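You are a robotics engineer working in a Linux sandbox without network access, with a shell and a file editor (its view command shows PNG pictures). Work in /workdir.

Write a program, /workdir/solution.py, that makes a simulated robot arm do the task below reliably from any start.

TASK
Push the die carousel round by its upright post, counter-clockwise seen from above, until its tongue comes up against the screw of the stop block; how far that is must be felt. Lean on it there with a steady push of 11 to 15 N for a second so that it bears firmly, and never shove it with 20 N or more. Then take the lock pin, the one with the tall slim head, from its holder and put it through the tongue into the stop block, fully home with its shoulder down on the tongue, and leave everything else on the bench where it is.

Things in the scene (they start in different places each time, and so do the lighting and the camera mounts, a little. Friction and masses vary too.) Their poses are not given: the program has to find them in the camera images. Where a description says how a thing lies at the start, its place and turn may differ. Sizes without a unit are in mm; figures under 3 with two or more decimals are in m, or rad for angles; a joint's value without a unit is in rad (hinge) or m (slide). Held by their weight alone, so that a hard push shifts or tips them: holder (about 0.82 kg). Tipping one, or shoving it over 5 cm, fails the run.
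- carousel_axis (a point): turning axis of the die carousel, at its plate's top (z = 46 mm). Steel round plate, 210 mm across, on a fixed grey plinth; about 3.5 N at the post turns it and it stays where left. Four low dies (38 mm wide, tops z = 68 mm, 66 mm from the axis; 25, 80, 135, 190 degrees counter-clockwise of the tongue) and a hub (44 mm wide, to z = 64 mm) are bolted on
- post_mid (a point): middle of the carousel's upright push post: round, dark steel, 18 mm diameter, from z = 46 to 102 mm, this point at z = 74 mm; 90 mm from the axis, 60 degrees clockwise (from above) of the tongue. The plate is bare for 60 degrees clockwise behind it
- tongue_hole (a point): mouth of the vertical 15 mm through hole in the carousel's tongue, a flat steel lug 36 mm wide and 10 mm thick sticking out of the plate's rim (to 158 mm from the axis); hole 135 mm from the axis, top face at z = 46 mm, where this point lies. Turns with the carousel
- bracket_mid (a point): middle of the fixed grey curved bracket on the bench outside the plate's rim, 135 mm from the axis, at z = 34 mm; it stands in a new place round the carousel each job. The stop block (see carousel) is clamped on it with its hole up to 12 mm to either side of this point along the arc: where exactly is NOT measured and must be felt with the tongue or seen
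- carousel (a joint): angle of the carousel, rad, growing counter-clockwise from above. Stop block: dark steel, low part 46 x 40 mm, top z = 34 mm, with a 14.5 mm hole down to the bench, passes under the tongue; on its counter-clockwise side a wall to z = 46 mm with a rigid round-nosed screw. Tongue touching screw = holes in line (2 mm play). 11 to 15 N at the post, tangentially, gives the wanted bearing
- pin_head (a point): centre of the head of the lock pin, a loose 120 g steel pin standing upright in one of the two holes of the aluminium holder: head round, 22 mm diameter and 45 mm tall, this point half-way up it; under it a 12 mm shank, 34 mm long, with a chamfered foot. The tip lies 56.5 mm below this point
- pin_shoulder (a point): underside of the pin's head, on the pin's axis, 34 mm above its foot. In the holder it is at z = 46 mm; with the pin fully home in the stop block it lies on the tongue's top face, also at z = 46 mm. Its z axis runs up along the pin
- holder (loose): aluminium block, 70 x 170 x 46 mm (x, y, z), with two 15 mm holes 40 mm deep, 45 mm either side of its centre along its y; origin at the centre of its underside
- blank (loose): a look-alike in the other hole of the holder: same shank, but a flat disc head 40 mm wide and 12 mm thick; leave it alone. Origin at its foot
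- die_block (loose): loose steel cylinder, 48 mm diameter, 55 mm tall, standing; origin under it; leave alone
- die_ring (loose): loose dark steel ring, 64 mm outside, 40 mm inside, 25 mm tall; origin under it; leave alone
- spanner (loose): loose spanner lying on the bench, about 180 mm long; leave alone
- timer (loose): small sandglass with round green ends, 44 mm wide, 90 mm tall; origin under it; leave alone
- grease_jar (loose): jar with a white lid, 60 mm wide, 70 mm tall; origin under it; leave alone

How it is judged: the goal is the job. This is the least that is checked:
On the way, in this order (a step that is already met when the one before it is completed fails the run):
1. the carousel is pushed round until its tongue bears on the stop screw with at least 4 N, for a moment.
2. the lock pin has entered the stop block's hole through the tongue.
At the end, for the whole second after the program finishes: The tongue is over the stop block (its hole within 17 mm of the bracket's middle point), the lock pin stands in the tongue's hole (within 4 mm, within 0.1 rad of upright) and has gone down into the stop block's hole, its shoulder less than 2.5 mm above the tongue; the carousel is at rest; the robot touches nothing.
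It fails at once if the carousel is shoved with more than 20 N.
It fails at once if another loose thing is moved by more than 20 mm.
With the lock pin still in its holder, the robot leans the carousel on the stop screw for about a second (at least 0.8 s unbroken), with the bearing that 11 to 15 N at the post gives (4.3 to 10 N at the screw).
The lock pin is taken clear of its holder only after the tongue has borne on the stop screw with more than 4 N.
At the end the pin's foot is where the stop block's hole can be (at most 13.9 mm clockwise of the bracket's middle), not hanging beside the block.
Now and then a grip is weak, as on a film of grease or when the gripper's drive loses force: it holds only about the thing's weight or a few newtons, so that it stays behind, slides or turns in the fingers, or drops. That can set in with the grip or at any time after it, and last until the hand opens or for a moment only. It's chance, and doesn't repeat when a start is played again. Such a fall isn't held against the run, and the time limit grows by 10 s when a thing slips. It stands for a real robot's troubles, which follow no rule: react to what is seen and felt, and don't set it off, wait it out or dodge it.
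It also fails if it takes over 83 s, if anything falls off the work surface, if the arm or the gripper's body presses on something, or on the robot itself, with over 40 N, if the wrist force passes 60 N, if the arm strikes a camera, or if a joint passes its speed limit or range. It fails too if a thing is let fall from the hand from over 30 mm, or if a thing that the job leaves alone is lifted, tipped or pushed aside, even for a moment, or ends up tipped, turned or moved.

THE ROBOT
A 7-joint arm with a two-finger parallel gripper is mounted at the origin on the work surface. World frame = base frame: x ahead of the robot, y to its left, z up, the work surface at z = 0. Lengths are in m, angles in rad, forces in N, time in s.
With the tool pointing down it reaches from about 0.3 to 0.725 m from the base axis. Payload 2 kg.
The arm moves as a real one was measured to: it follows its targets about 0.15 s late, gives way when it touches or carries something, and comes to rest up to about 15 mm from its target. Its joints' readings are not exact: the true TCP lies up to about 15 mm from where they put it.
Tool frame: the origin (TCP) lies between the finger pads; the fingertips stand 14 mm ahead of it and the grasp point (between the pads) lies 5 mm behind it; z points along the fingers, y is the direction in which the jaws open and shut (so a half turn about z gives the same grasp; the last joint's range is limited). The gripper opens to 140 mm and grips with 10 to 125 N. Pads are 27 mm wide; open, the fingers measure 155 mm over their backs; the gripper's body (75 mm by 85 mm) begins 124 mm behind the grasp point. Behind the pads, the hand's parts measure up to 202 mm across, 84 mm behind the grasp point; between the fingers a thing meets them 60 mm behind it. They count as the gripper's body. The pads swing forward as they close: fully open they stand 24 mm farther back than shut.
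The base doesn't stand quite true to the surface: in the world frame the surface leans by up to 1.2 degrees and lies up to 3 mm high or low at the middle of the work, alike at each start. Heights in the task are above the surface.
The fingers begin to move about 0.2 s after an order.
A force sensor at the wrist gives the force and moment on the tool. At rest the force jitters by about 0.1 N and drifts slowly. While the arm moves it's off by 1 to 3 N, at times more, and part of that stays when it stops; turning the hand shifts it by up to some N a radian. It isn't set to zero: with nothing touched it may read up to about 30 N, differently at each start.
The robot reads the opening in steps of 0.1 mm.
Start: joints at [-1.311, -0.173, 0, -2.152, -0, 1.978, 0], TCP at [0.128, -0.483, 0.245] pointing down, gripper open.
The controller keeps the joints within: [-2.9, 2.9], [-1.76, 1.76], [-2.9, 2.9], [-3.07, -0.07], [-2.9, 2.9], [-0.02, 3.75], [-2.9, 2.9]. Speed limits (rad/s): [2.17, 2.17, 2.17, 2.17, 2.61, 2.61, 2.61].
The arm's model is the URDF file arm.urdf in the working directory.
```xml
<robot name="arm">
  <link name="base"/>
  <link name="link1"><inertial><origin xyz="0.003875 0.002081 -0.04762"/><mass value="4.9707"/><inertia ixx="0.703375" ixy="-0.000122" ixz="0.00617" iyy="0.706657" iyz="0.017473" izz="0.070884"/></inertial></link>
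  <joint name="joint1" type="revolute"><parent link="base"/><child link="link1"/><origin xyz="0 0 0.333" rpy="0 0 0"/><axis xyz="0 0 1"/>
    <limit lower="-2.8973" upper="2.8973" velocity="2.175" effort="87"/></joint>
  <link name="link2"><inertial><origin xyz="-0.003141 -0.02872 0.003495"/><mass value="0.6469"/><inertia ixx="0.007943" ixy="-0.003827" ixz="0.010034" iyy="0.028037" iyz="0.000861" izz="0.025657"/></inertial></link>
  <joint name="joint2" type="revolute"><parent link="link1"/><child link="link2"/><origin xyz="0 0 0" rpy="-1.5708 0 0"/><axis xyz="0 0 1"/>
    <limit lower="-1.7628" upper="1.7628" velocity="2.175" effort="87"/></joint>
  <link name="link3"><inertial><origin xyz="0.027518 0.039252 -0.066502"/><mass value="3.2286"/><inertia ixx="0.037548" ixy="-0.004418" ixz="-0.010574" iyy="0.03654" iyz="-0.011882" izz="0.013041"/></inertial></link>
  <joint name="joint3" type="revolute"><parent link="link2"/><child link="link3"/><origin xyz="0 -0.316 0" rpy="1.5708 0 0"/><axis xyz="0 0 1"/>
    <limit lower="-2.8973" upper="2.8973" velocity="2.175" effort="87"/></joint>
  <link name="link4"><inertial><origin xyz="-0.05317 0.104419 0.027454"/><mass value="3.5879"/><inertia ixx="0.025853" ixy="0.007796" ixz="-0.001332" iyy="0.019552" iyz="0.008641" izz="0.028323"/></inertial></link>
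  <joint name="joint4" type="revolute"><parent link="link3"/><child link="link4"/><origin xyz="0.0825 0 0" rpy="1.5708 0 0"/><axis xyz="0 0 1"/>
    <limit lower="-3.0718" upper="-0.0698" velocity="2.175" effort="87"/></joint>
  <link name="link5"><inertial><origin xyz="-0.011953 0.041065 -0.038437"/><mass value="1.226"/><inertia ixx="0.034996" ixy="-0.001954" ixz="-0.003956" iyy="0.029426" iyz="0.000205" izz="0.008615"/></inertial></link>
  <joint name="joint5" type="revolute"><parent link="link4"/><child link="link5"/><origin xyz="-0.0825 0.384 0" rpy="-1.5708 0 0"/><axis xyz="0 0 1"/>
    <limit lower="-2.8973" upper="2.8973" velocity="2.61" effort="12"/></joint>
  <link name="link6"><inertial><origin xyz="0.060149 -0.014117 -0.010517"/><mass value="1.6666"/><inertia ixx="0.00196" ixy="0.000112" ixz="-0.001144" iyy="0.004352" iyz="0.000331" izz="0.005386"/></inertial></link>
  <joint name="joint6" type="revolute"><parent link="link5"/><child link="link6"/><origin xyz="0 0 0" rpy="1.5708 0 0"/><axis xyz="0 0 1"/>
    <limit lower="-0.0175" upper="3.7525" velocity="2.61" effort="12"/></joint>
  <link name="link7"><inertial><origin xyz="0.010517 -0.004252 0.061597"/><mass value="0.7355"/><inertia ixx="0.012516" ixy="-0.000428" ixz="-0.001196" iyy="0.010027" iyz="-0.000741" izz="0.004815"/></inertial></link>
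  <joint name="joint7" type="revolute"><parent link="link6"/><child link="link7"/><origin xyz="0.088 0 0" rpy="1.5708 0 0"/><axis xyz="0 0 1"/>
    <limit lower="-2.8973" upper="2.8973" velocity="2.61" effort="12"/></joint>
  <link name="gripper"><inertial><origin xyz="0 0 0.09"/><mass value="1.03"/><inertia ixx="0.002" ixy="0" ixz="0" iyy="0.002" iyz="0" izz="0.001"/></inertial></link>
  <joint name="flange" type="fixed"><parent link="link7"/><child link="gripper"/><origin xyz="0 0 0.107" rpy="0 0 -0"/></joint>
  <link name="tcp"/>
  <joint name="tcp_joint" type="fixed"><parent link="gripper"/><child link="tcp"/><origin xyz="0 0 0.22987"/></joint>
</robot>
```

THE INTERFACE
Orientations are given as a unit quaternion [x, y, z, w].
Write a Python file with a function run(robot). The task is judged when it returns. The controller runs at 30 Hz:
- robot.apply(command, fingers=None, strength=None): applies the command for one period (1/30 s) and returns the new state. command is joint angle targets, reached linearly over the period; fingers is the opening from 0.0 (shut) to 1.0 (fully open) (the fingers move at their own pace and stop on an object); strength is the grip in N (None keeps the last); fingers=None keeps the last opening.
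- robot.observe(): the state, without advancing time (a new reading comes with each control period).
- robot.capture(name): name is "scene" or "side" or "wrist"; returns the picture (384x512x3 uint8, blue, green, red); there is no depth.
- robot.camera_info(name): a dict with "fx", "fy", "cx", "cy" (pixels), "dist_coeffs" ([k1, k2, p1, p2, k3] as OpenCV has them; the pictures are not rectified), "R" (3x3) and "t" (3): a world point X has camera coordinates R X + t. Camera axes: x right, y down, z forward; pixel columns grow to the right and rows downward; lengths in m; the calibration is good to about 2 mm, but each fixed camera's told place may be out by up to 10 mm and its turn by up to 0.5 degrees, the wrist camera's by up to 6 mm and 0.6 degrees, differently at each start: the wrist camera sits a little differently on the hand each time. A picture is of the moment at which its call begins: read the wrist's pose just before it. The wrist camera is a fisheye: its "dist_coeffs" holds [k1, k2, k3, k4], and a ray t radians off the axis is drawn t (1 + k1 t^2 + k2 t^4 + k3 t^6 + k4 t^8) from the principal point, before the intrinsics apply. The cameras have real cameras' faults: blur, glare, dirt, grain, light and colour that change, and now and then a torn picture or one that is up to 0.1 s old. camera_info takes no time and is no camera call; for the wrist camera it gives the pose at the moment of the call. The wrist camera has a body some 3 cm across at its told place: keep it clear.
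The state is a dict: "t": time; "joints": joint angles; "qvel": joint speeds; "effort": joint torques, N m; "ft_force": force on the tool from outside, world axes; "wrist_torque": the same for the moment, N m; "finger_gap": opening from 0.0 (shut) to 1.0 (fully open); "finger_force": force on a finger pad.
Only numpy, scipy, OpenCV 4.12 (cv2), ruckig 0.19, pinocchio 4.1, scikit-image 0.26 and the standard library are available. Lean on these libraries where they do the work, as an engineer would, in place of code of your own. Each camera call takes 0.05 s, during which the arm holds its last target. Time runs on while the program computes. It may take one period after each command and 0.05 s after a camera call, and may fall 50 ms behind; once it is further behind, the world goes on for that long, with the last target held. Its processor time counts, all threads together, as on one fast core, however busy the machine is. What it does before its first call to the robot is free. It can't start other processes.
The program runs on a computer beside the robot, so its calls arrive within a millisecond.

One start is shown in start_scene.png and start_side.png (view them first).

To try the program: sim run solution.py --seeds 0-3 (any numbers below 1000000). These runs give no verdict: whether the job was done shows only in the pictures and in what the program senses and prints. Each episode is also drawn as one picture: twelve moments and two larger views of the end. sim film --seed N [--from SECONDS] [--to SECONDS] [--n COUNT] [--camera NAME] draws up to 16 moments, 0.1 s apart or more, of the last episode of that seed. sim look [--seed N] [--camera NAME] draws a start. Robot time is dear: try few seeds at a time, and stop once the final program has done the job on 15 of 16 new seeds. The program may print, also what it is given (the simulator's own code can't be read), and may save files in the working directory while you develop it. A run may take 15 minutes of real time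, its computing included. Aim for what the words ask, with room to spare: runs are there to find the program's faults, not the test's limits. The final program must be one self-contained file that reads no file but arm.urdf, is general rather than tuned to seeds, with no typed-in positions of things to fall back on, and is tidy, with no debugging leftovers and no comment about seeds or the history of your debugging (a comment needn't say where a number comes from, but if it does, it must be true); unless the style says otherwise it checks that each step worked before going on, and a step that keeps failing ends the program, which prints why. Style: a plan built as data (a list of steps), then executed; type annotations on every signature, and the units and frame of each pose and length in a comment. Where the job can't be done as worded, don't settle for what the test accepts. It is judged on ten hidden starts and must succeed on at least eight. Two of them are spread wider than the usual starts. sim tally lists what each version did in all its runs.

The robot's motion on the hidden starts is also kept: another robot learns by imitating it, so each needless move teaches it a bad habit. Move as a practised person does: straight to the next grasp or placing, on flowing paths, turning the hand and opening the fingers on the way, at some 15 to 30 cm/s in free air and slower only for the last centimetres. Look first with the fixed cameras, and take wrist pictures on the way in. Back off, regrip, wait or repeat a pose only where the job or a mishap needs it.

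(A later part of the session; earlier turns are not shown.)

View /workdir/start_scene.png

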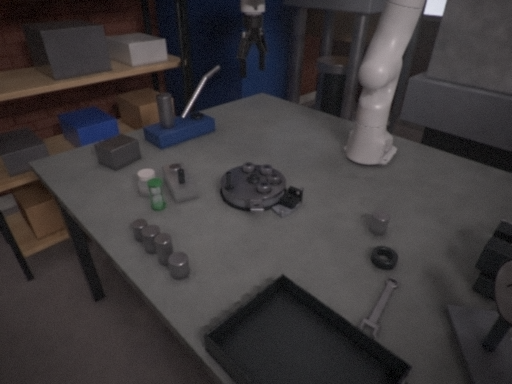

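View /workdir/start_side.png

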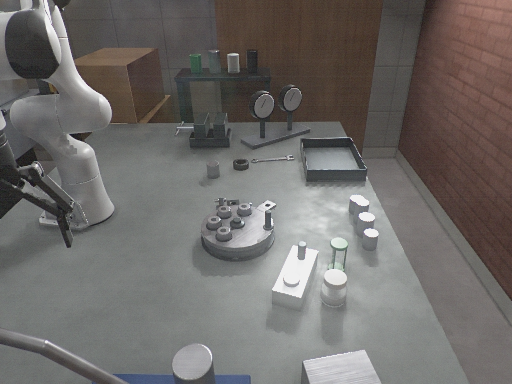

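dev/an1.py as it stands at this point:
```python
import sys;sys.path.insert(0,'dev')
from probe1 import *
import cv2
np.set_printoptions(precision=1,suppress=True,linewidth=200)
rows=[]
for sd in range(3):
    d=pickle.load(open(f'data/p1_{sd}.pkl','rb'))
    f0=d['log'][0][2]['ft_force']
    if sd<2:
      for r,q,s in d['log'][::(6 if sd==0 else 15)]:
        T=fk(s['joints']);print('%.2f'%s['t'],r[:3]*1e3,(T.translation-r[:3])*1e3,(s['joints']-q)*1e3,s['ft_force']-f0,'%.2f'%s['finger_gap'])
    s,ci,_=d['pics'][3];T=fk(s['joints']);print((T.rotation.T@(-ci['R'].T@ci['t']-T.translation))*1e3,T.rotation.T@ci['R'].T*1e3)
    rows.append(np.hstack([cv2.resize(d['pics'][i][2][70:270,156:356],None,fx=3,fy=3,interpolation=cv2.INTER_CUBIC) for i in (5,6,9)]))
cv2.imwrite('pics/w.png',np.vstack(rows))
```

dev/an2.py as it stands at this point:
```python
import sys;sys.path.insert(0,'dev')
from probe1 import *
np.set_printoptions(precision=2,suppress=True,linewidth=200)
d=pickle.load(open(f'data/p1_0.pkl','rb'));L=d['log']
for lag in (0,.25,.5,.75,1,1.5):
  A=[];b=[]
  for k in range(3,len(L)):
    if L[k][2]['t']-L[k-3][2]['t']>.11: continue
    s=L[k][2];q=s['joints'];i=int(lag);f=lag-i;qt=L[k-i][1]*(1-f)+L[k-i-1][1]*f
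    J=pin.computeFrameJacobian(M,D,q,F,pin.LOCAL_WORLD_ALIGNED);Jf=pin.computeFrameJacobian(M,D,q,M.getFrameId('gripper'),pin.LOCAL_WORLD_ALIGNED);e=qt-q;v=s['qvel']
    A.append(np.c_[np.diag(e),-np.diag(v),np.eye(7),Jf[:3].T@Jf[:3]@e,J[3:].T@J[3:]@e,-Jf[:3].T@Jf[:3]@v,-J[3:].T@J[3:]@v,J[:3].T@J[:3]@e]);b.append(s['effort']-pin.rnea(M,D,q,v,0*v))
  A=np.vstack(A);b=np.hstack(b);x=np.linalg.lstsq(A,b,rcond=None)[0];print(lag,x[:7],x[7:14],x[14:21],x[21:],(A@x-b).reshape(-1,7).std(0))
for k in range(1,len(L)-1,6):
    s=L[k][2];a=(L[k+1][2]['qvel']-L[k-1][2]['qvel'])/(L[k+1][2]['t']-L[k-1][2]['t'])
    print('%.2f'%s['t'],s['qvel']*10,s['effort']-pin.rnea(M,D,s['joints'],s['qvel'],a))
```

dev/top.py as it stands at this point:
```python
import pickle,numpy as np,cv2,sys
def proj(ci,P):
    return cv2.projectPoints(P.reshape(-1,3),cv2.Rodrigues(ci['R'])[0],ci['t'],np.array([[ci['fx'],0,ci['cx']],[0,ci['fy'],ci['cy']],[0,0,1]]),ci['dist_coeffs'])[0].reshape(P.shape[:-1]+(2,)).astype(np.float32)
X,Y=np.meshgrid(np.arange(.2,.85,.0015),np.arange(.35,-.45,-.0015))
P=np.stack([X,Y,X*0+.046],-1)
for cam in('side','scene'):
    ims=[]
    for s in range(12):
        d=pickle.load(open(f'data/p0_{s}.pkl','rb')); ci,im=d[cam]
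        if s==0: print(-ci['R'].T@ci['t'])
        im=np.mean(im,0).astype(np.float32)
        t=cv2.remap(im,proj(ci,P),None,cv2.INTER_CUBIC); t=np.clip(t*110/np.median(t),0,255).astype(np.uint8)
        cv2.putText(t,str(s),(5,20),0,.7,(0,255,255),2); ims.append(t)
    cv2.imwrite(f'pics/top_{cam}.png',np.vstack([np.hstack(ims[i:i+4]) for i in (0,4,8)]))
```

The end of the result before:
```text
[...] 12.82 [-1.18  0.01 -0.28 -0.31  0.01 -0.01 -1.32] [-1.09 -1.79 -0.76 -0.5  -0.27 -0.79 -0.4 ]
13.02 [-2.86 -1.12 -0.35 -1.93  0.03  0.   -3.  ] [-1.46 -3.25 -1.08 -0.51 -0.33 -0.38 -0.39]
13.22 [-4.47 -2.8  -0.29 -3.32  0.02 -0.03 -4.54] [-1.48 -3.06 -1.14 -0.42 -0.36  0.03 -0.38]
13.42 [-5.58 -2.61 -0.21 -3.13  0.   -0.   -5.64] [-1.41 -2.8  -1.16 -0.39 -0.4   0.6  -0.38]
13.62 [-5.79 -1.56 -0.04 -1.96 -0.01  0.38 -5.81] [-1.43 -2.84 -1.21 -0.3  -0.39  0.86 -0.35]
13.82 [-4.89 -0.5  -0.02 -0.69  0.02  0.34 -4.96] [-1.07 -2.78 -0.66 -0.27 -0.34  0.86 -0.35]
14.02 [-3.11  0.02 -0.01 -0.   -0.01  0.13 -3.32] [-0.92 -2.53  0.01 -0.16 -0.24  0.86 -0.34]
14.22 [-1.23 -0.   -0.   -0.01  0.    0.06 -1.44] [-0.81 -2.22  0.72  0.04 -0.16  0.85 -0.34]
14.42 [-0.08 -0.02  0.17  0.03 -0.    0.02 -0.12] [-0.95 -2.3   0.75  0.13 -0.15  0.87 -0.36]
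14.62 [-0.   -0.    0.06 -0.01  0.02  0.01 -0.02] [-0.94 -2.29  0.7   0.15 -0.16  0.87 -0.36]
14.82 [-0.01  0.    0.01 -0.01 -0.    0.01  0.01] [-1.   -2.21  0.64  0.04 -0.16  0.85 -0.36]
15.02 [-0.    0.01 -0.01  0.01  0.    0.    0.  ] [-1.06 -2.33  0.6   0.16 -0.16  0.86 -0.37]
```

```bash
cd /workdir; sed -i 's/for lag in (0,.25,.5,.75,1,1.5)/for lag in (1.7,1.8,1.9,1.99,2.1)/' dev/an2.py; python3 dev/an2.py | head -5
cat > dev/zoom.py <<'E'
import pickle,numpy as np,cv2
def z(im,x,y,w,k):
    t=cv2.resize(im[y-w:y+w,x-w:x+w].astype(np.float32),None,fx=k,fy=k,interpolation=cv2.INTER_CUBIC);a,b=np.percentile(t,[.5,99.5]);return np.clip((t-a)/(b-a)*255,0,255)
D=[pickle.load(open(f'data/p1_{i}.pkl','rb')) for i in range(3)]
r1=[z(D[2]['pics'][5][2],236,178,60,5),z(np.mean(D[2]['side'][1],0),245,205,50,6),z(np.mean(D[0]['scene'][1],0),272,215,50,6)]
r2=[z(D[1]['pics'][6][2],243,210,25,12),z(D[1]['pics'][9][2],243,210,25,12),z(D[2]['pics'][3][2],243,210,50,6)]
cv2.imwrite('pics/w.png',np.vstack([np.hstack(r1),np.hstack(r2)]))
E
python3 dev/zoom.py
```

View /workdir/pics/w.png

```text
1.7 [ 39.98  30.13  49.42  25.29 128.23  24.43   9.86] [ 5.94  6.58  4.34  6.32 -2.6   2.01  1.26] [0.04 0.07 0.07 0.03 0.   0.01 0.04] [714.03  15.46  37.32   2.17  -1.59] [0.12 0.06 0.11 0.06 0.01 0.02 0.02]
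1.8 [ 39.74  28.78  49.82  24.86 174.19  24.66   9.93] [ 5.8   6.48  5.04  6.29 -2.46  1.97  1.24] [0.04 0.08 0.08 0.01 0.   0.01 0.04] [742.31  15.67  36.8    2.15  -2.93] [0.11 0.06 0.11 0.07 0.01 0.02 0.02]
1.9 [ 39.46  27.43  50.24  24.37 221.08  24.92  10.  ] [ 5.67  6.39  5.71  6.26 -2.31  1.94  1.22] [ 0.05  0.1   0.08 -0.01  0.01  0.    0.04] [771.09  15.85  36.15   2.13  -4.26] [0.1  0.06 0.1  0.07 0.01 0.02 0.02]
1.99 [ 39.18  26.23  50.65  23.89 264.25  25.17  10.05] [ 5.55  6.32  6.27  6.22 -2.15  1.91  1.2 ] [ 0.05  0.12  0.08 -0.03  0.01 -0.    0.04] [797.2   16.    35.43   2.11  -5.43] [0.1  0.06 0.1  0.08 0.01 0.02 0.02]
2.1 [ 38.96  25.29  50.98  23.35 310.76  25.48  10.15] [ 5.41  6.27  7.03  6.15 -1.87  1.86  1.17] [ 0.06  0.14  0.09 -0.04  0.01 -0.    0.04] [820.73  16.03  33.87   2.06  -6.33] [0.1  0.06 0.1  0.09 0.01 0.03 0.03]
[ WARN:0@0.280] global loadsave.cpp:1063 imwrite_ Unsupported depth image for selected encoder is fallbacked to CV_8U.
```

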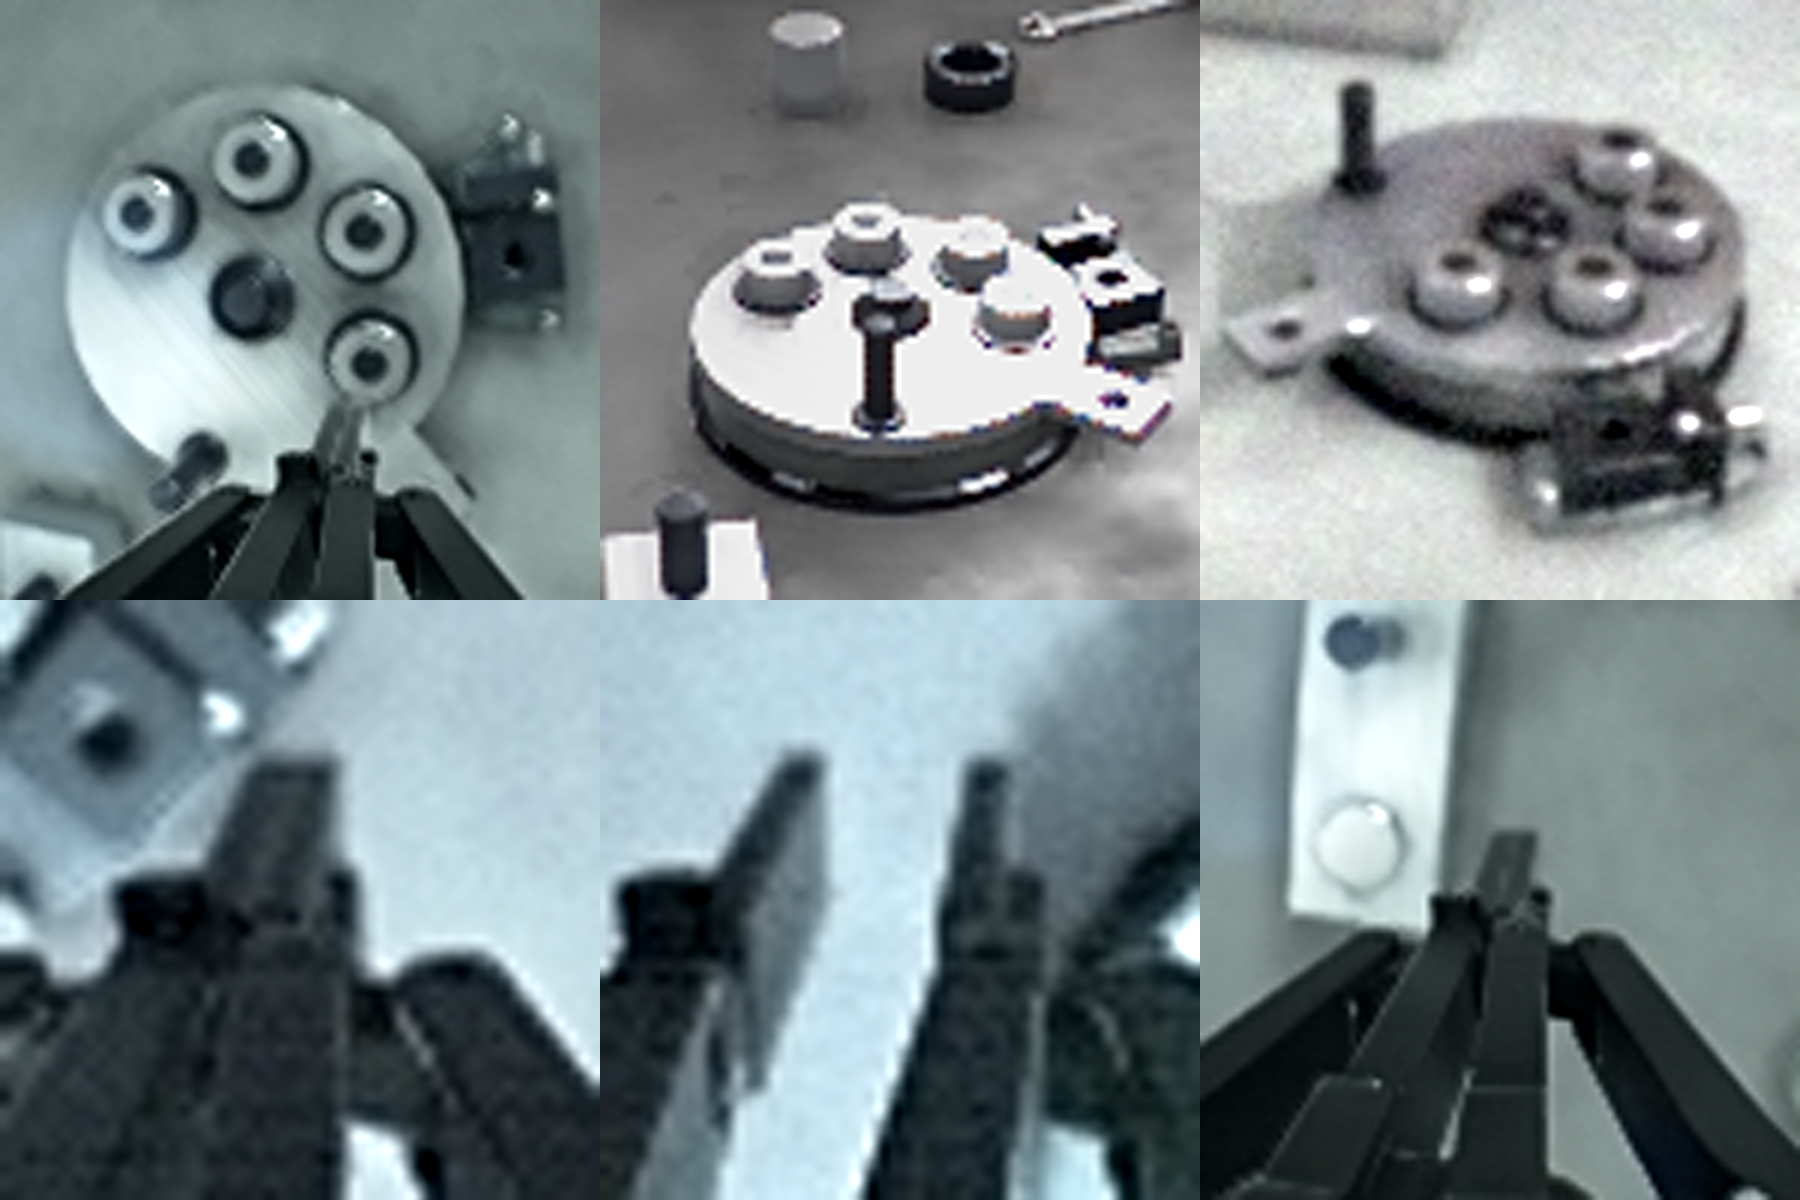

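```bash
cd /workdir; mkdir -p parts; cat > parts/a_head.py <<'E'
"""Push the die carousel against its stop, lean on it there, and lock it with the pin.

Units are m, rad, N and s throughout; MM converts millimetres to m.
"World" is the base frame as the joint readings give it, "tool" is the TCP frame.
"""
from __future__ import annotations

from collections import deque
from dataclasses import dataclass, field
from typing import Callable, Sequence

import cv2
import numpy as np
import pinocchio as pino
from ruckig import InputParameter, Ruckig, Synchronization, Trajectory
from scipy import ndimage

cv2.setNumThreads(1)
Array = np.ndarray
MM = 1e-3
DT = 1 / 30                       # s, control period
UP = np.array([0.0, 0.0, 1.0])

# Sizes, m. The carousel's and the holder's frames have their origins in the middle of their top faces.
DECK = 46 * MM                    # height of those faces above the bench
POST_ORBIT, POST_RADIUS, POST_HEIGHT = 90 * MM, 9 * MM, 56 * MM
POST_BEARING = np.radians(-60)    # rad, carousel frame (x along the tongue)
HOLE = np.array([135 * MM, 0, 0])             # the tongue's hole, carousel frame
PIN_SEAT = np.array([0, 45 * MM, 0])          # the lock pin's hole, holder frame
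HEAD_RADIUS, HEAD_LENGTH = 11 * MM, 45 * MM   # the pin's frame is at its shoulder, z towards the head
SHANK_RADIUS, SHANK_LENGTH = 6 * MM, 34 * MM
STROKE, PAD_WIDTH, PAD_THICKNESS, FINGERTIP = 140 * MM, 27 * MM, 7.5 * MM, 14 * MM


class StepFailed(Exception):
    """A step's own check found that it had not worked."""


def heading(angle: float) -> Array:
    """Level unit vector, `angle` rad counter-clockwise of x."""
    return np.array([np.cos(angle), np.sin(angle), 0.0])


def wrap(angle: float) -> float:
    """The same angle (rad) within a half turn of zero."""
    return (angle + np.pi) % (2 * np.pi) - np.pi


def yaw_of(pose: pino.SE3) -> float:
    """Bearing (rad) of the pose's x axis in its parent frame."""
    return float(np.arctan2(pose.rotation[1, 0], pose.rotation[0, 0]))


def upright(position: Array, yaw: float) -> pino.SE3:
    """World pose of a thing standing at `position` (m), turned by `yaw` (rad)."""
    return pino.SE3(pino.exp3(yaw * UP), np.asarray(position, float))


def carry(pose: pino.SE3, points: Array) -> Array:
    """Points (m) of the pose's own frame, in its parent frame."""
    return points @ pose.rotation.T + pose.translation


def nudged(pose: pino.SE3, step: Array) -> pino.SE3:
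    """The pose shifted by step[:3] (m) and turned about its origin by step[3:] (rad), parent axes."""
    return pino.SE3(pino.exp3(step[3:]) @ pose.rotation, pose.translation + step[:3])


def difference(pose: pino.SE3, base: pino.SE3) -> Array:
    """The step (m, rad; parent axes) that nudges `base` to `pose`."""
    return np.r_[pose.translation - base.translation, pino.log3(pose.rotation @ base.rotation.T)]


def norm(vector: Array) -> float:
    return float(np.linalg.norm(vector))


E
cat > parts/b_vision.py <<'E'
# ---------------------------------------------------------------- edge models of the things

# A table of edge points has a row for each point, in the thing's frame: place (m), tangent, outward
# direction, the normals of the two faces that meet there, and 1 if the thing is darker than its ground.
PLACE, TANGENT, OUTWARD, FACE_A, FACE_B = (slice(i, i + 3) for i in range(0, 15, 3))
DARK = 15


def edge_rows(place: Array, tangent: Array, outward: Array, face_a: Array, face_b: Array, dark: bool) -> Array:
    rows = np.empty((len(place), 16))
    rows[:, PLACE], rows[:, TANGENT], rows[:, OUTWARD] = place, tangent, outward
    rows[:, FACE_A], rows[:, FACE_B], rows[:, DARK] = face_a, face_b, dark
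    return rows


def rim(centre: Array, radius: float, count: int, cap: int, dark: bool) -> Array:
    """Circle about z (m, thing's frame): a cylinder's top (cap 1) or bottom (-1), or a hole's mouth (0)."""
    out = np.array([heading(a) for a in np.arange(count) * 2 * np.pi / count])
    faces = (cap * UP, out) if cap else (UP, -UP)
    return edge_rows(centre + radius * out, np.cross(UP, out), out + cap * UP, *faces, dark)


def crease(start: Array, end: Array, count: int, face_a: Array, face_b: Array, dark: bool = False) -> Array:
    """Straight edge between two faces (m, thing's frame)."""
    along = (np.arange(count)[:, None] + 0.5) / count
    return edge_rows(start + along * (end - start), (end - start) / norm(end - start),
                     face_a + face_b, face_a, face_b, dark)


@dataclass
class Cylinder:
    """A cylinder along z; m, thing's frame."""
    foot: Array
    radius: float
    height: float
    dark: bool
    side_points: int

    def rims(self, count: int) -> Array:
        return np.vstack([rim(self.foot, self.radius, count, -1, self.dark),
                          rim(self.foot + self.height * UP, self.radius, count, 1, self.dark)])

    def sides(self, eye: Array) -> Array:
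        """The two outlines seen from `eye` (m, thing's frame)."""
        dx, dy, _ = eye - self.foot
        if np.hypot(dx, dy) < 3 * self.radius or not self.side_points:
            return np.empty((0, 16))
        bearing, spread = np.arctan2(dy, dx), np.arccos(self.radius / np.hypot(dx, dy))
        out = np.repeat([heading(bearing + spread), heading(bearing - spread)], self.side_points, 0)
        rise = (np.arange(len(out))[:, None] % self.side_points + 0.5) / self.side_points * self.height
        return edge_rows(self.foot + self.radius * out + rise * UP, UP, out,
                         heading(bearing), -heading(bearing), self.dark)


@dataclass
class Shape:
    edges: Array
    cylinders: Sequence[Cylinder] = ()

    def seen_from(self, eye: Array) -> Array:
        """The edge points that show from `eye` (m, thing's frame); of dark parts only the outline."""
        rows = np.vstack([self.edges] + [c.sides(eye) for c in self.cylinders])
        ray = eye - rows[:, PLACE]
        a, b = (ray * rows[:, FACE_A]).sum(1) > 0, (ray * rows[:, FACE_B]).sum(1) > 0
        rows = rows[np.where(rows[:, DARK] > 0, a ^ b, a | b)]
        solids = [(*c.foot, c.radius, c.height) for c in self.cylinders if eye[2] > c.foot[2] + c.height]
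        if not solids:
            return rows
        x, y, z, radius, height = np.array(solids).T[:, :, None]
        (px, py, pz), (dx, dy, dz) = rows[:, PLACE].T, (eye - rows[:, PLACE]).T
        enter, leave = np.maximum((z - pz) / dz, 0), (z + height - MM - pz) / dz
        nearest = np.clip(((x - px) * dx + (y - py) * dy) / (dx * dx + dy * dy + 1e-12), enter, leave)
        inside = np.hypot(px + nearest * dx - x, py + nearest * dy - y) < radius - 0.5 * MM
        return rows[~(inside & (leave > enter)).any(0)]


def mm(x: float, y: float, z: float) -> Array:
    """A point given in mm, in m."""
    return np.array([x, y, z]) * MM


def carousel_shape(with_plinth: bool) -> Shape:
    x, y, z = np.eye(3)
    post = Cylinder(POST_ORBIT * heading(POST_BEARING), POST_RADIUS, POST_HEIGHT, True, 8)
    hub = Cylinder(np.zeros(3), 22 * MM, 10 * MM, True, 0)
    dies = [Cylinder(66 * MM * heading(a), 19 * MM, 22 * MM, False, 2 * with_plinth)
            for a in np.radians([25, 80, 135, 190])]
    plate = rim(np.zeros(3), 105 * MM, 64, 1, False)
    edges = [plate[plate[:, 0] < 102 * MM], hub.rims(16), rim(HOLE, 7.5 * MM, 14, 0, True),
             rim(post.foot + POST_HEIGHT * z, POST_RADIUS, 10, 1, True), rim(post.foot, 12 * MM, 10, -1, True),
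             crease(mm(110, 18, 0), mm(156, 18, 0), 7, z, y), crease(mm(110, -18, 0), mm(156, -18, 0), 7, z, -y),
             crease(mm(158, -16, 0), mm(158, 16, 0), 6, z, x)]
    for die in dies:
        top = die.foot + die.height * z
        edges += [rim(top, 7 * MM, 12, 0, True), rim(die.foot, 22 * MM, 16, -1, True)]
        if with_plinth:
            edges.append(rim(top, die.radius, 12, 1, False))
    solids = [post, hub, *dies]
    if with_plinth:
        edges.append(rim(-DECK * z, 105 * MM, 48, -1, True))
        solids.append(Cylinder(-DECK * z, 100 * MM, DECK, True, 4))
    return Shape(np.vstack(edges), solids)


def stop_shape() -> Shape:
    """The stop block, in the frame the carousel has when its tongue touches the screw."""
    x, y, z = np.eye(3)
    return Shape(np.vstack([rim(HOLE - 12 * MM * z, 7.25 * MM, 16, 0, True),
                            crease(mm(158, -20, -12), mm(158, 36, -12), 8, z, x, True),
                            crease(mm(116, -20, -12), mm(158, -20, -12), 6, z, -y, True)]))


def holder_shape() -> Shape:
    """The holder with the lock pin and the blank in it."""
    head = Cylinder(PIN_SEAT, HEAD_RADIUS, HEAD_LENGTH, True, 12)
    blank = Cylinder(-PIN_SEAT, 20 * MM, 12 * MM, False, 1)
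    edges = [head.rims(20), blank.rims(16)]
    corners = [mm(35, -85, 0), mm(35, 85, 0), mm(-35, 85, 0), mm(-35, -85, 0)]
    for i, start in enumerate(corners):
        end, side = corners[(i + 1) % 4], heading(i * np.pi / 2)
        count = round(norm(end - start) / (9 * MM))
        edges += [crease(start, end, count, UP, side),
                  crease(start - DECK * UP, end - DECK * UP, count // 2, -UP, side),
                  crease(end, end - DECK * UP, 3, side, np.cross(UP, side))]
    return Shape(np.vstack(edges), [head, blank])


def pad_reach(gap: float) -> float:
    """Tool z (m) of the fingertips at an opening of `gap` m: the pads swing on links about 100 mm long."""
    link, splay = 100 * MM, -5 * MM
    return FINGERTIP + np.sqrt(link ** 2 - (splay + gap / 2) ** 2) - np.sqrt(link ** 2 - splay ** 2)


def pads_shape(gap: float) -> Shape:
    """The ends of the fingers at an opening of `gap` m, tool frame."""
    x, y, z = np.eye(3)
    edges = []
    for side in (y, -y):
        inner = side * gap / 2 + z * pad_reach(gap)
        outer = inner + side * PAD_THICKNESS
        edges.append(crease(inner + side * 2 * MM - x * PAD_WIDTH / 2, outer - side * 2 * MM - x * PAD_WIDTH / 2,
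                            4, -x, z, True))
        for flank in (x, -x):
            for tip, face in ((inner, -side), (outer, side)):
                corner = tip + flank * PAD_WIDTH / 2
                length = 36 * MM if flank[0] < 0 else 16 * MM
                edges.append(crease(corner - 6 * MM * z, corner - length * z, 5, flank, face, True))
        for tip, face in ((inner, -side), (outer, side)):
            edges.append(crease(tip - 10 * MM * x, tip + 10 * MM * x, 5, z, face, True))
    return Shape(np.vstack(edges))


def hand_parts(gap: float) -> list[Array]:
    """Corners (m, tool frame) of convex bodies that cover the hand at an opening of `gap` m."""
    y, z = gap / 2 / MM, pad_reach(gap) / MM
    profiles = [(14, [(y, z), (y + 8, z), (y, z - 70), (y + 10, z - 70)]),
                (20, [(y, z - 62), (y + 32, z - 66), (y + 44, z - 82), (y, z - 90)]),
                (20, [(y, z - 75), (y + 36, z - 72), (y / 2 + 82, z / 2 - 112), (70, -150), (5, -150)])]
    parts = [np.array([mm(sx * half, sy * py, pz) for py, pz in profile for sx in (1, -1)])
             for half, profile in profiles for sy in (1, -1)]
    return parts + [np.array([mm(px, py, pz) for px in (-40, 40) for py in (-60, 0, 60) for pz in (-135, -190)])]


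# ---------------------------------------------------------------- finding the models in pictures

class View:
    """A picture's brightness slopes and the world pose of the camera that took it."""

    def __init__(self, picture: Array, info: dict) -> None:
        self.matrix = np.array([[info["fx"], 0, info["cx"]], [0, info["fy"], info["cy"]], [0, 0, 1]])
        self.distortion = np.asarray(info["dist_coeffs"], float)
        self.fisheye = len(self.distortion) == 4
        self.pose = pino.SE3(np.asarray(info["R"]), np.asarray(info["t"])).inverse()
        grey = cv2.transform(picture.astype(np.float32), np.full((1, 3), 1 / 3))
        if not self.fisheye:
            grey = cv2.undistort(grey, self.matrix, self.distortion)
        self.grey = cv2.GaussianBlur(grey, (0, 0), 0.6 if self.fisheye else 0.8)
        self.slope = cv2.merge([cv2.Scharr(self.grey, cv2.CV_32F, i, 1 - i, scale=1 / 32) for i in (1, 0)])
        self.grain = max(float(np.median(np.linalg.norm(self.slope[100:280:3, 130:380:3], axis=2))), 0.4)
        self.hidden = np.zeros(grey.shape, np.uint8)

    def project(self, points: Array) -> Array:
        """Pixels of world points (m)."""
        local = carry(self.pose.inverse(), points.reshape(-1, 3))
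        flat = local[:, :2] / np.maximum(local[:, 2:], 1e-3)
        if self.fisheye and len(flat):
            pixels = cv2.fisheye.distortPoints(flat[None], self.matrix, self.distortion)
        else:
            pixels = flat * self.matrix.diagonal()[:2] + self.matrix[:2, 2]
        return pixels.reshape(*points.shape[:-1], 2)

    def hide(self, bodies: Sequence[Array]) -> None:
        """Disregard what lies behind convex bodies, given by their corners (m, world)."""
        for corners in bodies:
            cv2.fillConvexPoly(self.hidden, cv2.convexHull(np.rint(self.project(corners)).astype(np.int32)), 1)
        self.hidden = cv2.dilate(self.hidden, np.ones((3, 3), np.uint8))

    def outline(self, shape: Shape, pose: pino.SE3) -> tuple[Array, Array, Array, Array]:
        """Of the visible edge points: world places (m), pixels, outward pixel normals and darkness."""
        rows = shape.seen_from(pose.actInv(self.pose.translation))
        place = rows[:, PLACE]
        points = carry(pose, np.stack([place, place + 1e-4 * rows[:, TANGENT], place + 1e-4 * rows[:, OUTWARD]]))
        pixel, ahead, outside = self.project(points)
        normal = (ahead - pixel)[:, ::-1] * (1, -1)
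        normal /= np.linalg.norm(normal, axis=1, keepdims=True) + 1e-12
        normal *= np.where(((outside - pixel) * normal).sum(1, keepdims=True) < 0, -1, 1)
        return points[0], pixel, normal, rows[:, DARK] > 0


def sample(image: Array, pixels: Array, how: int = cv2.INTER_LINEAR) -> Array:
    return cv2.remap(image, pixels.astype(np.float32), None, how)


def match(view: View, shape: Shape, poses: Sequence[pino.SE3], cells: tuple[int, int], pitch: float) -> Array:
    """How well the shape's edges agree with the picture (at most 1), indexed [pose, x shift, y shift].

    Each world pose is shifted over the bench by up to `cells` steps of `pitch` m either way in x and y.
    """
    layer, sectors = 7.5 * MM, 16
    origin = poses[0].translation
    keys = []
    for pose in poses:
        points, _, normal, dark = view.outline(shape, pose)
        level = np.rint((points[:, 2] - origin[2]) / layer)
        ray = view.pose.translation - points
        points = points + ray * ((origin[2] + level * layer - points[:, 2]) / ray[:, 2])[:, None]
        sector = np.rint(np.arctan2(normal[:, 1], normal[:, 0]) / (2 * np.pi) * sectors)
        keys.append(np.c_[np.rint((points - origin)[:, :2] / pitch), level,
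                          sector % np.where(dark, sectors, sectors // 2), dark].astype(int))
    margin = max(np.abs(k[:, :2]).max() for k in keys)
    grid = np.stack(np.meshgrid(*(np.arange(-n - margin, n + margin + 1) * pitch for n in cells), [0.0],
                                indexing="ij"), -1)[:, :, 0] + origin
    unit = view.slope * ((1 - view.hidden) / (cv2.magnitude(*cv2.split(view.slope)) + 2 * view.grain))[..., None]
    slopes, responses = {}, {}
    nx, ny = 2 * cells[0] + 1, 2 * cells[1] + 1
    scores = np.zeros((len(poses), nx, ny), np.float32)
    for score, rows in zip(scores, keys):
        for i, j, level, sector, dark in rows.tolist():
            if (level, sector, dark) not in responses:
                if level not in slopes:
                    slopes[level] = cv2.split(sample(unit, view.project(grid + level * layer * UP)))
                (gx, gy), (c, s, _) = slopes[level], heading(sector * 2 * np.pi / sectors).tolist()
                across, along = gx * c + gy * s, np.abs(gy * c - gx * s)
                responses[level, sector, dark] = across - 0.3 * along if dark else np.abs(across) - 0.8 * along
            score += responses[level, sector, dark][margin + i:margin + i + nx, margin + j:margin + j + ny]
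        score /= len(rows)
    return scores


def best_match(scores: Array, poses: Sequence[pino.SE3], pitch: float) -> tuple[pino.SE3, float]:
    """World pose and score of the peak of `match`'s scores (`pitch` in m)."""
    k, i, j = np.unravel_index(scores.argmax(), scores.shape)
    shift = np.array([i - scores.shape[1] // 2, j - scores.shape[2] // 2, 0, 0, 0, 0]) * pitch
    return nudged(poses[k], shift), float(scores[k, i, j])


@dataclass
class Fit:
    pose: pino.SE3        # world
    covariance: Array     # of a nudge to it (m, rad; world axes)
    support: float        # share of the edge points in view that lie on an edge
    count: int            # number of those points


def fit(view: View, shape: Shape, start: pino.SE3, freedom: Array) -> Fit:
    """Pull the shape from a nearby world pose onto the picture's edges, by robust least squares.

    The columns of `freedom` are the likely nudges (m, rad; world axes), one standard deviation each.
    Glare and blur make dark things look thinner or fatter; that amount is fitted too.
    """
    pose, state = start, np.zeros(freedom.shape[1] + 1)
    for reach in (3.0, 2.5, 2.0, 1.5, 1.5):                    # pixels searched to either side
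        points, pixel, normal, dark = view.outline(shape, pose)
        offsets = np.arange(-reach - 0.5, reach + 0.6, 0.5)
        probes = pixel[:, None] + offsets[:, None] * normal[:, None]
        slope = (sample(view.slope, probes, cv2.INTER_CUBIC) * normal[:, None]).sum(2)
        slope = np.where(dark[:, None], slope, np.abs(slope))
        left, mid, right = slope[:, :-2], slope[:, 1:-1], slope[:, 2:]
        peaks = np.where((mid >= left) & (mid > right) & (mid > 2 * view.grain), mid, 0)
        best = np.arange(len(pixel)), (np.sqrt(peaks) * np.exp(-0.5 * (offsets[1:-1] / reach) ** 2)).argmax(1)
        bend = np.minimum(left[best] - 2 * mid[best] + right[best], -1e-6)
        swell = 0.3 * dark                                     # pixels
        miss = offsets[1:-1][best[1]] + 0.25 * np.clip((left[best] - right[best]) / bend, -1, 1) - swell * state[-1]
        in_view = sample(1 - view.hidden, probes, cv2.INTER_NEAREST)[:, 2:-2].all(1)
        contrast = in_view * peaks[best] / (peaks[best] + 6 * view.grain)
        pull = ((view.project(points + 1e-4 * np.eye(3)[:, None]) - pixel) * normal).sum(2).T / 1e-4
        jacobian = np.c_[np.c_[pull, np.cross(points - pose.translation, pull)] @ freedom, swell]
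        step = np.zeros_like(state)
        for _ in range(3):
            rest = miss - jacobian @ step
            weight = contrast / (1 + (3 * rest / reach) ** 2) ** 2 / 0.4 ** 2
            information = jacobian.T @ (weight[:, None] * jacobian) + np.eye(len(state))
            step = np.linalg.solve(information, jacobian.T @ (weight * miss) - state)
        state += step
        pose = nudged(start, freedom @ state[:-1])
    count = int(((contrast > 0) & (np.abs(rest) < 0.6)).sum())
    return Fit(pose, freedom @ np.linalg.inv(information)[:-1, :-1] @ freedom.T, count / max(in_view.sum(), 1), count)


def survey(views: Sequence[View], shape: Shape) -> tuple[pino.SE3, float]:
    """Search the bench within the arm's reach in the fixed cameras; gives the world pose and a score."""
    pitch, cells = 6 * MM, (48, 100)
    poses = [upright(np.array([0.5, 0, DECK]), yaw) for yaw in np.radians(np.arange(0, 360, 8))]
    scores = [match(view, shape, poses, cells, pitch) for view in views]
    slack = (3, 7, 7)                  # cells: the cameras' calibrations disagree a little
    total = np.mean([ndimage.maximum_filter(s, slack, mode=("wrap", "nearest", "nearest")) for s in scores], 0)
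    near = ndimage.maximum_filter(total == total.max(), slack, mode=("wrap", "nearest", "nearest"))
    freedom = np.diag([6 * MM, 6 * MM, 0, 0, 0, 0.08])
    first, second = (fit(view, shape, best_match(np.where(near, s, -1), poses, pitch)[0], freedom).pose
                     for view, s in zip(views, scores))
    return nudged(first, difference(second, first) / 2), float(total.max())


E
cat parts/a_head.py parts/b_vision.py > dev/vis.py
cat > dev/draw.py <<'E'
import cv2,numpy as np
def tile(v,items,c,w=50,size=400,label=''):
    x,y=np.clip(np.rint(v.project(np.asarray(c,float))).astype(int),w,(512-w,384-w));k=size/(2*w)
    t=cv2.resize(v.grey[y-w:y+w,x-w:x+w],(size,size),interpolation=cv2.INTER_CUBIC);a,b=np.percentile(t,[.5,99.5])
    t=cv2.cvtColor(np.clip((t-a)/(b-a)*255,0,255).astype(np.uint8),cv2.COLOR_GRAY2BGR)
    m=cv2.resize(v.hidden[y-w:y+w,x-w:x+w],(size,size),interpolation=0);t[...,0]=np.maximum(t[...,0],m*110);t[...,2][m>0]//=2
    for sh,pose in items:
        _,p,n,d=v.outline(sh,pose)
        for q,dd in zip(p,d): cv2.circle(t,tuple(np.rint((q-(x-w,y-w)+.5)*k-.5).astype(int).tolist()),1,(0,0,255) if dd else (0,200,0),-1)
    cv2.putText(t,label,(4,16),0,.5,(0,160,255),2);return t
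def sheet(ts,n,f):
    ts=ts+[ts[0]*0]*(-len(ts)%n);cv2.imwrite(f,np.vstack([np.hstack(ts[i:i+n]) for i in range(0,len(ts),n)]))
E
cat > dev/t1.py <<'E'
import sys,pickle,time;sys.path.insert(0,'dev')
from vis import *;from draw import *
np.set_printoptions(precision=1,suppress=True,linewidth=200)
C,H=carousel_shape(True),holder_shape();ts=[]
for s in range(12):
    d=pickle.load(open(f'data/p0_{s}.pkl','rb'));t0=time.process_time()
    vs=[View(np.mean(d[c][1][:2],0),d[c][0]) for c in('side','scene')]
    for sh in (C,H):
        p,sc=survey(vs,sh);print(s,p.translation*1e3,round(np.degrees(yaw_of(p))),round(sc,2),round(time.process_time()-t0,2),end=' | ')
        ts+=[tile(v,[(sh,p)],p.translation,50,240,str(s)) for v in vs]
    print()
sheet(ts,8,'pics/w.png')
E
OMP_NUM_THREADS=1 python3 dev/t1.py
```

View /workdir/pics/w.png

```text
0 [507.3  24.5  46. ] -15 0.46 0.44 | 0 [ 357.2 -252.4   46. ] -148 0.52 0.67 | 
1 [ 558.1 -124.    46. ] 0 0.44 0.42 | 1 [ 530.3 -453.6   46. ] -44 0.41 0.66 | 
2 [483.7 -22.8  46. ] -29 0.35 0.44 | 2 [ 424.1 -285.    46. ] 15 0.52 0.7 | 
3 [466.6 -20.7  46. ] 7 0.46 0.44 | 3 [ 608.  -349.5   46. ] 173 0.49 0.71 | 
4 [549.9  77.   46. ] -6 0.38 0.47 | 4 [ 419.5 -221.6   46. ] -154 0.49 0.73 | 
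5 [563.2 113.7  46. ] 10 0.39 0.43 | 5 [ 439.1 -217.5   46. ] -19 0.48 0.7 | 
6 [ 495.  -109.4   46. ] -3 0.37 0.44 | 6 [ 628.5 -330.1   46. ] -41 0.45 0.69 | 
7 [545.  142.1  46. ] 4 0.33 0.44 | 7 [ 501.3 -245.    46. ] -159 0.42 0.7 | 
8 [569.2  44.1  46. ] 25 0.47 0.44 | 8 [ 469.9 -381.2   46. ] -18 0.44 0.69 | 
9 [514.4   0.3  46. ] -5 0.46 0.46 | 9 [ 564.4 -358.4   46. ] 155 0.46 0.71 | 
10 [537.   33.6  46. ] -17 0.43 0.43 | 10 [ 569.  -397.9   46. ] -32 0.47 0.69 | 
11 [433.8  50.8  46. ] 0 0.45 0.43 | 11 [ 405.8 -244.7   46. ] 11 0.49 0.66 |
```

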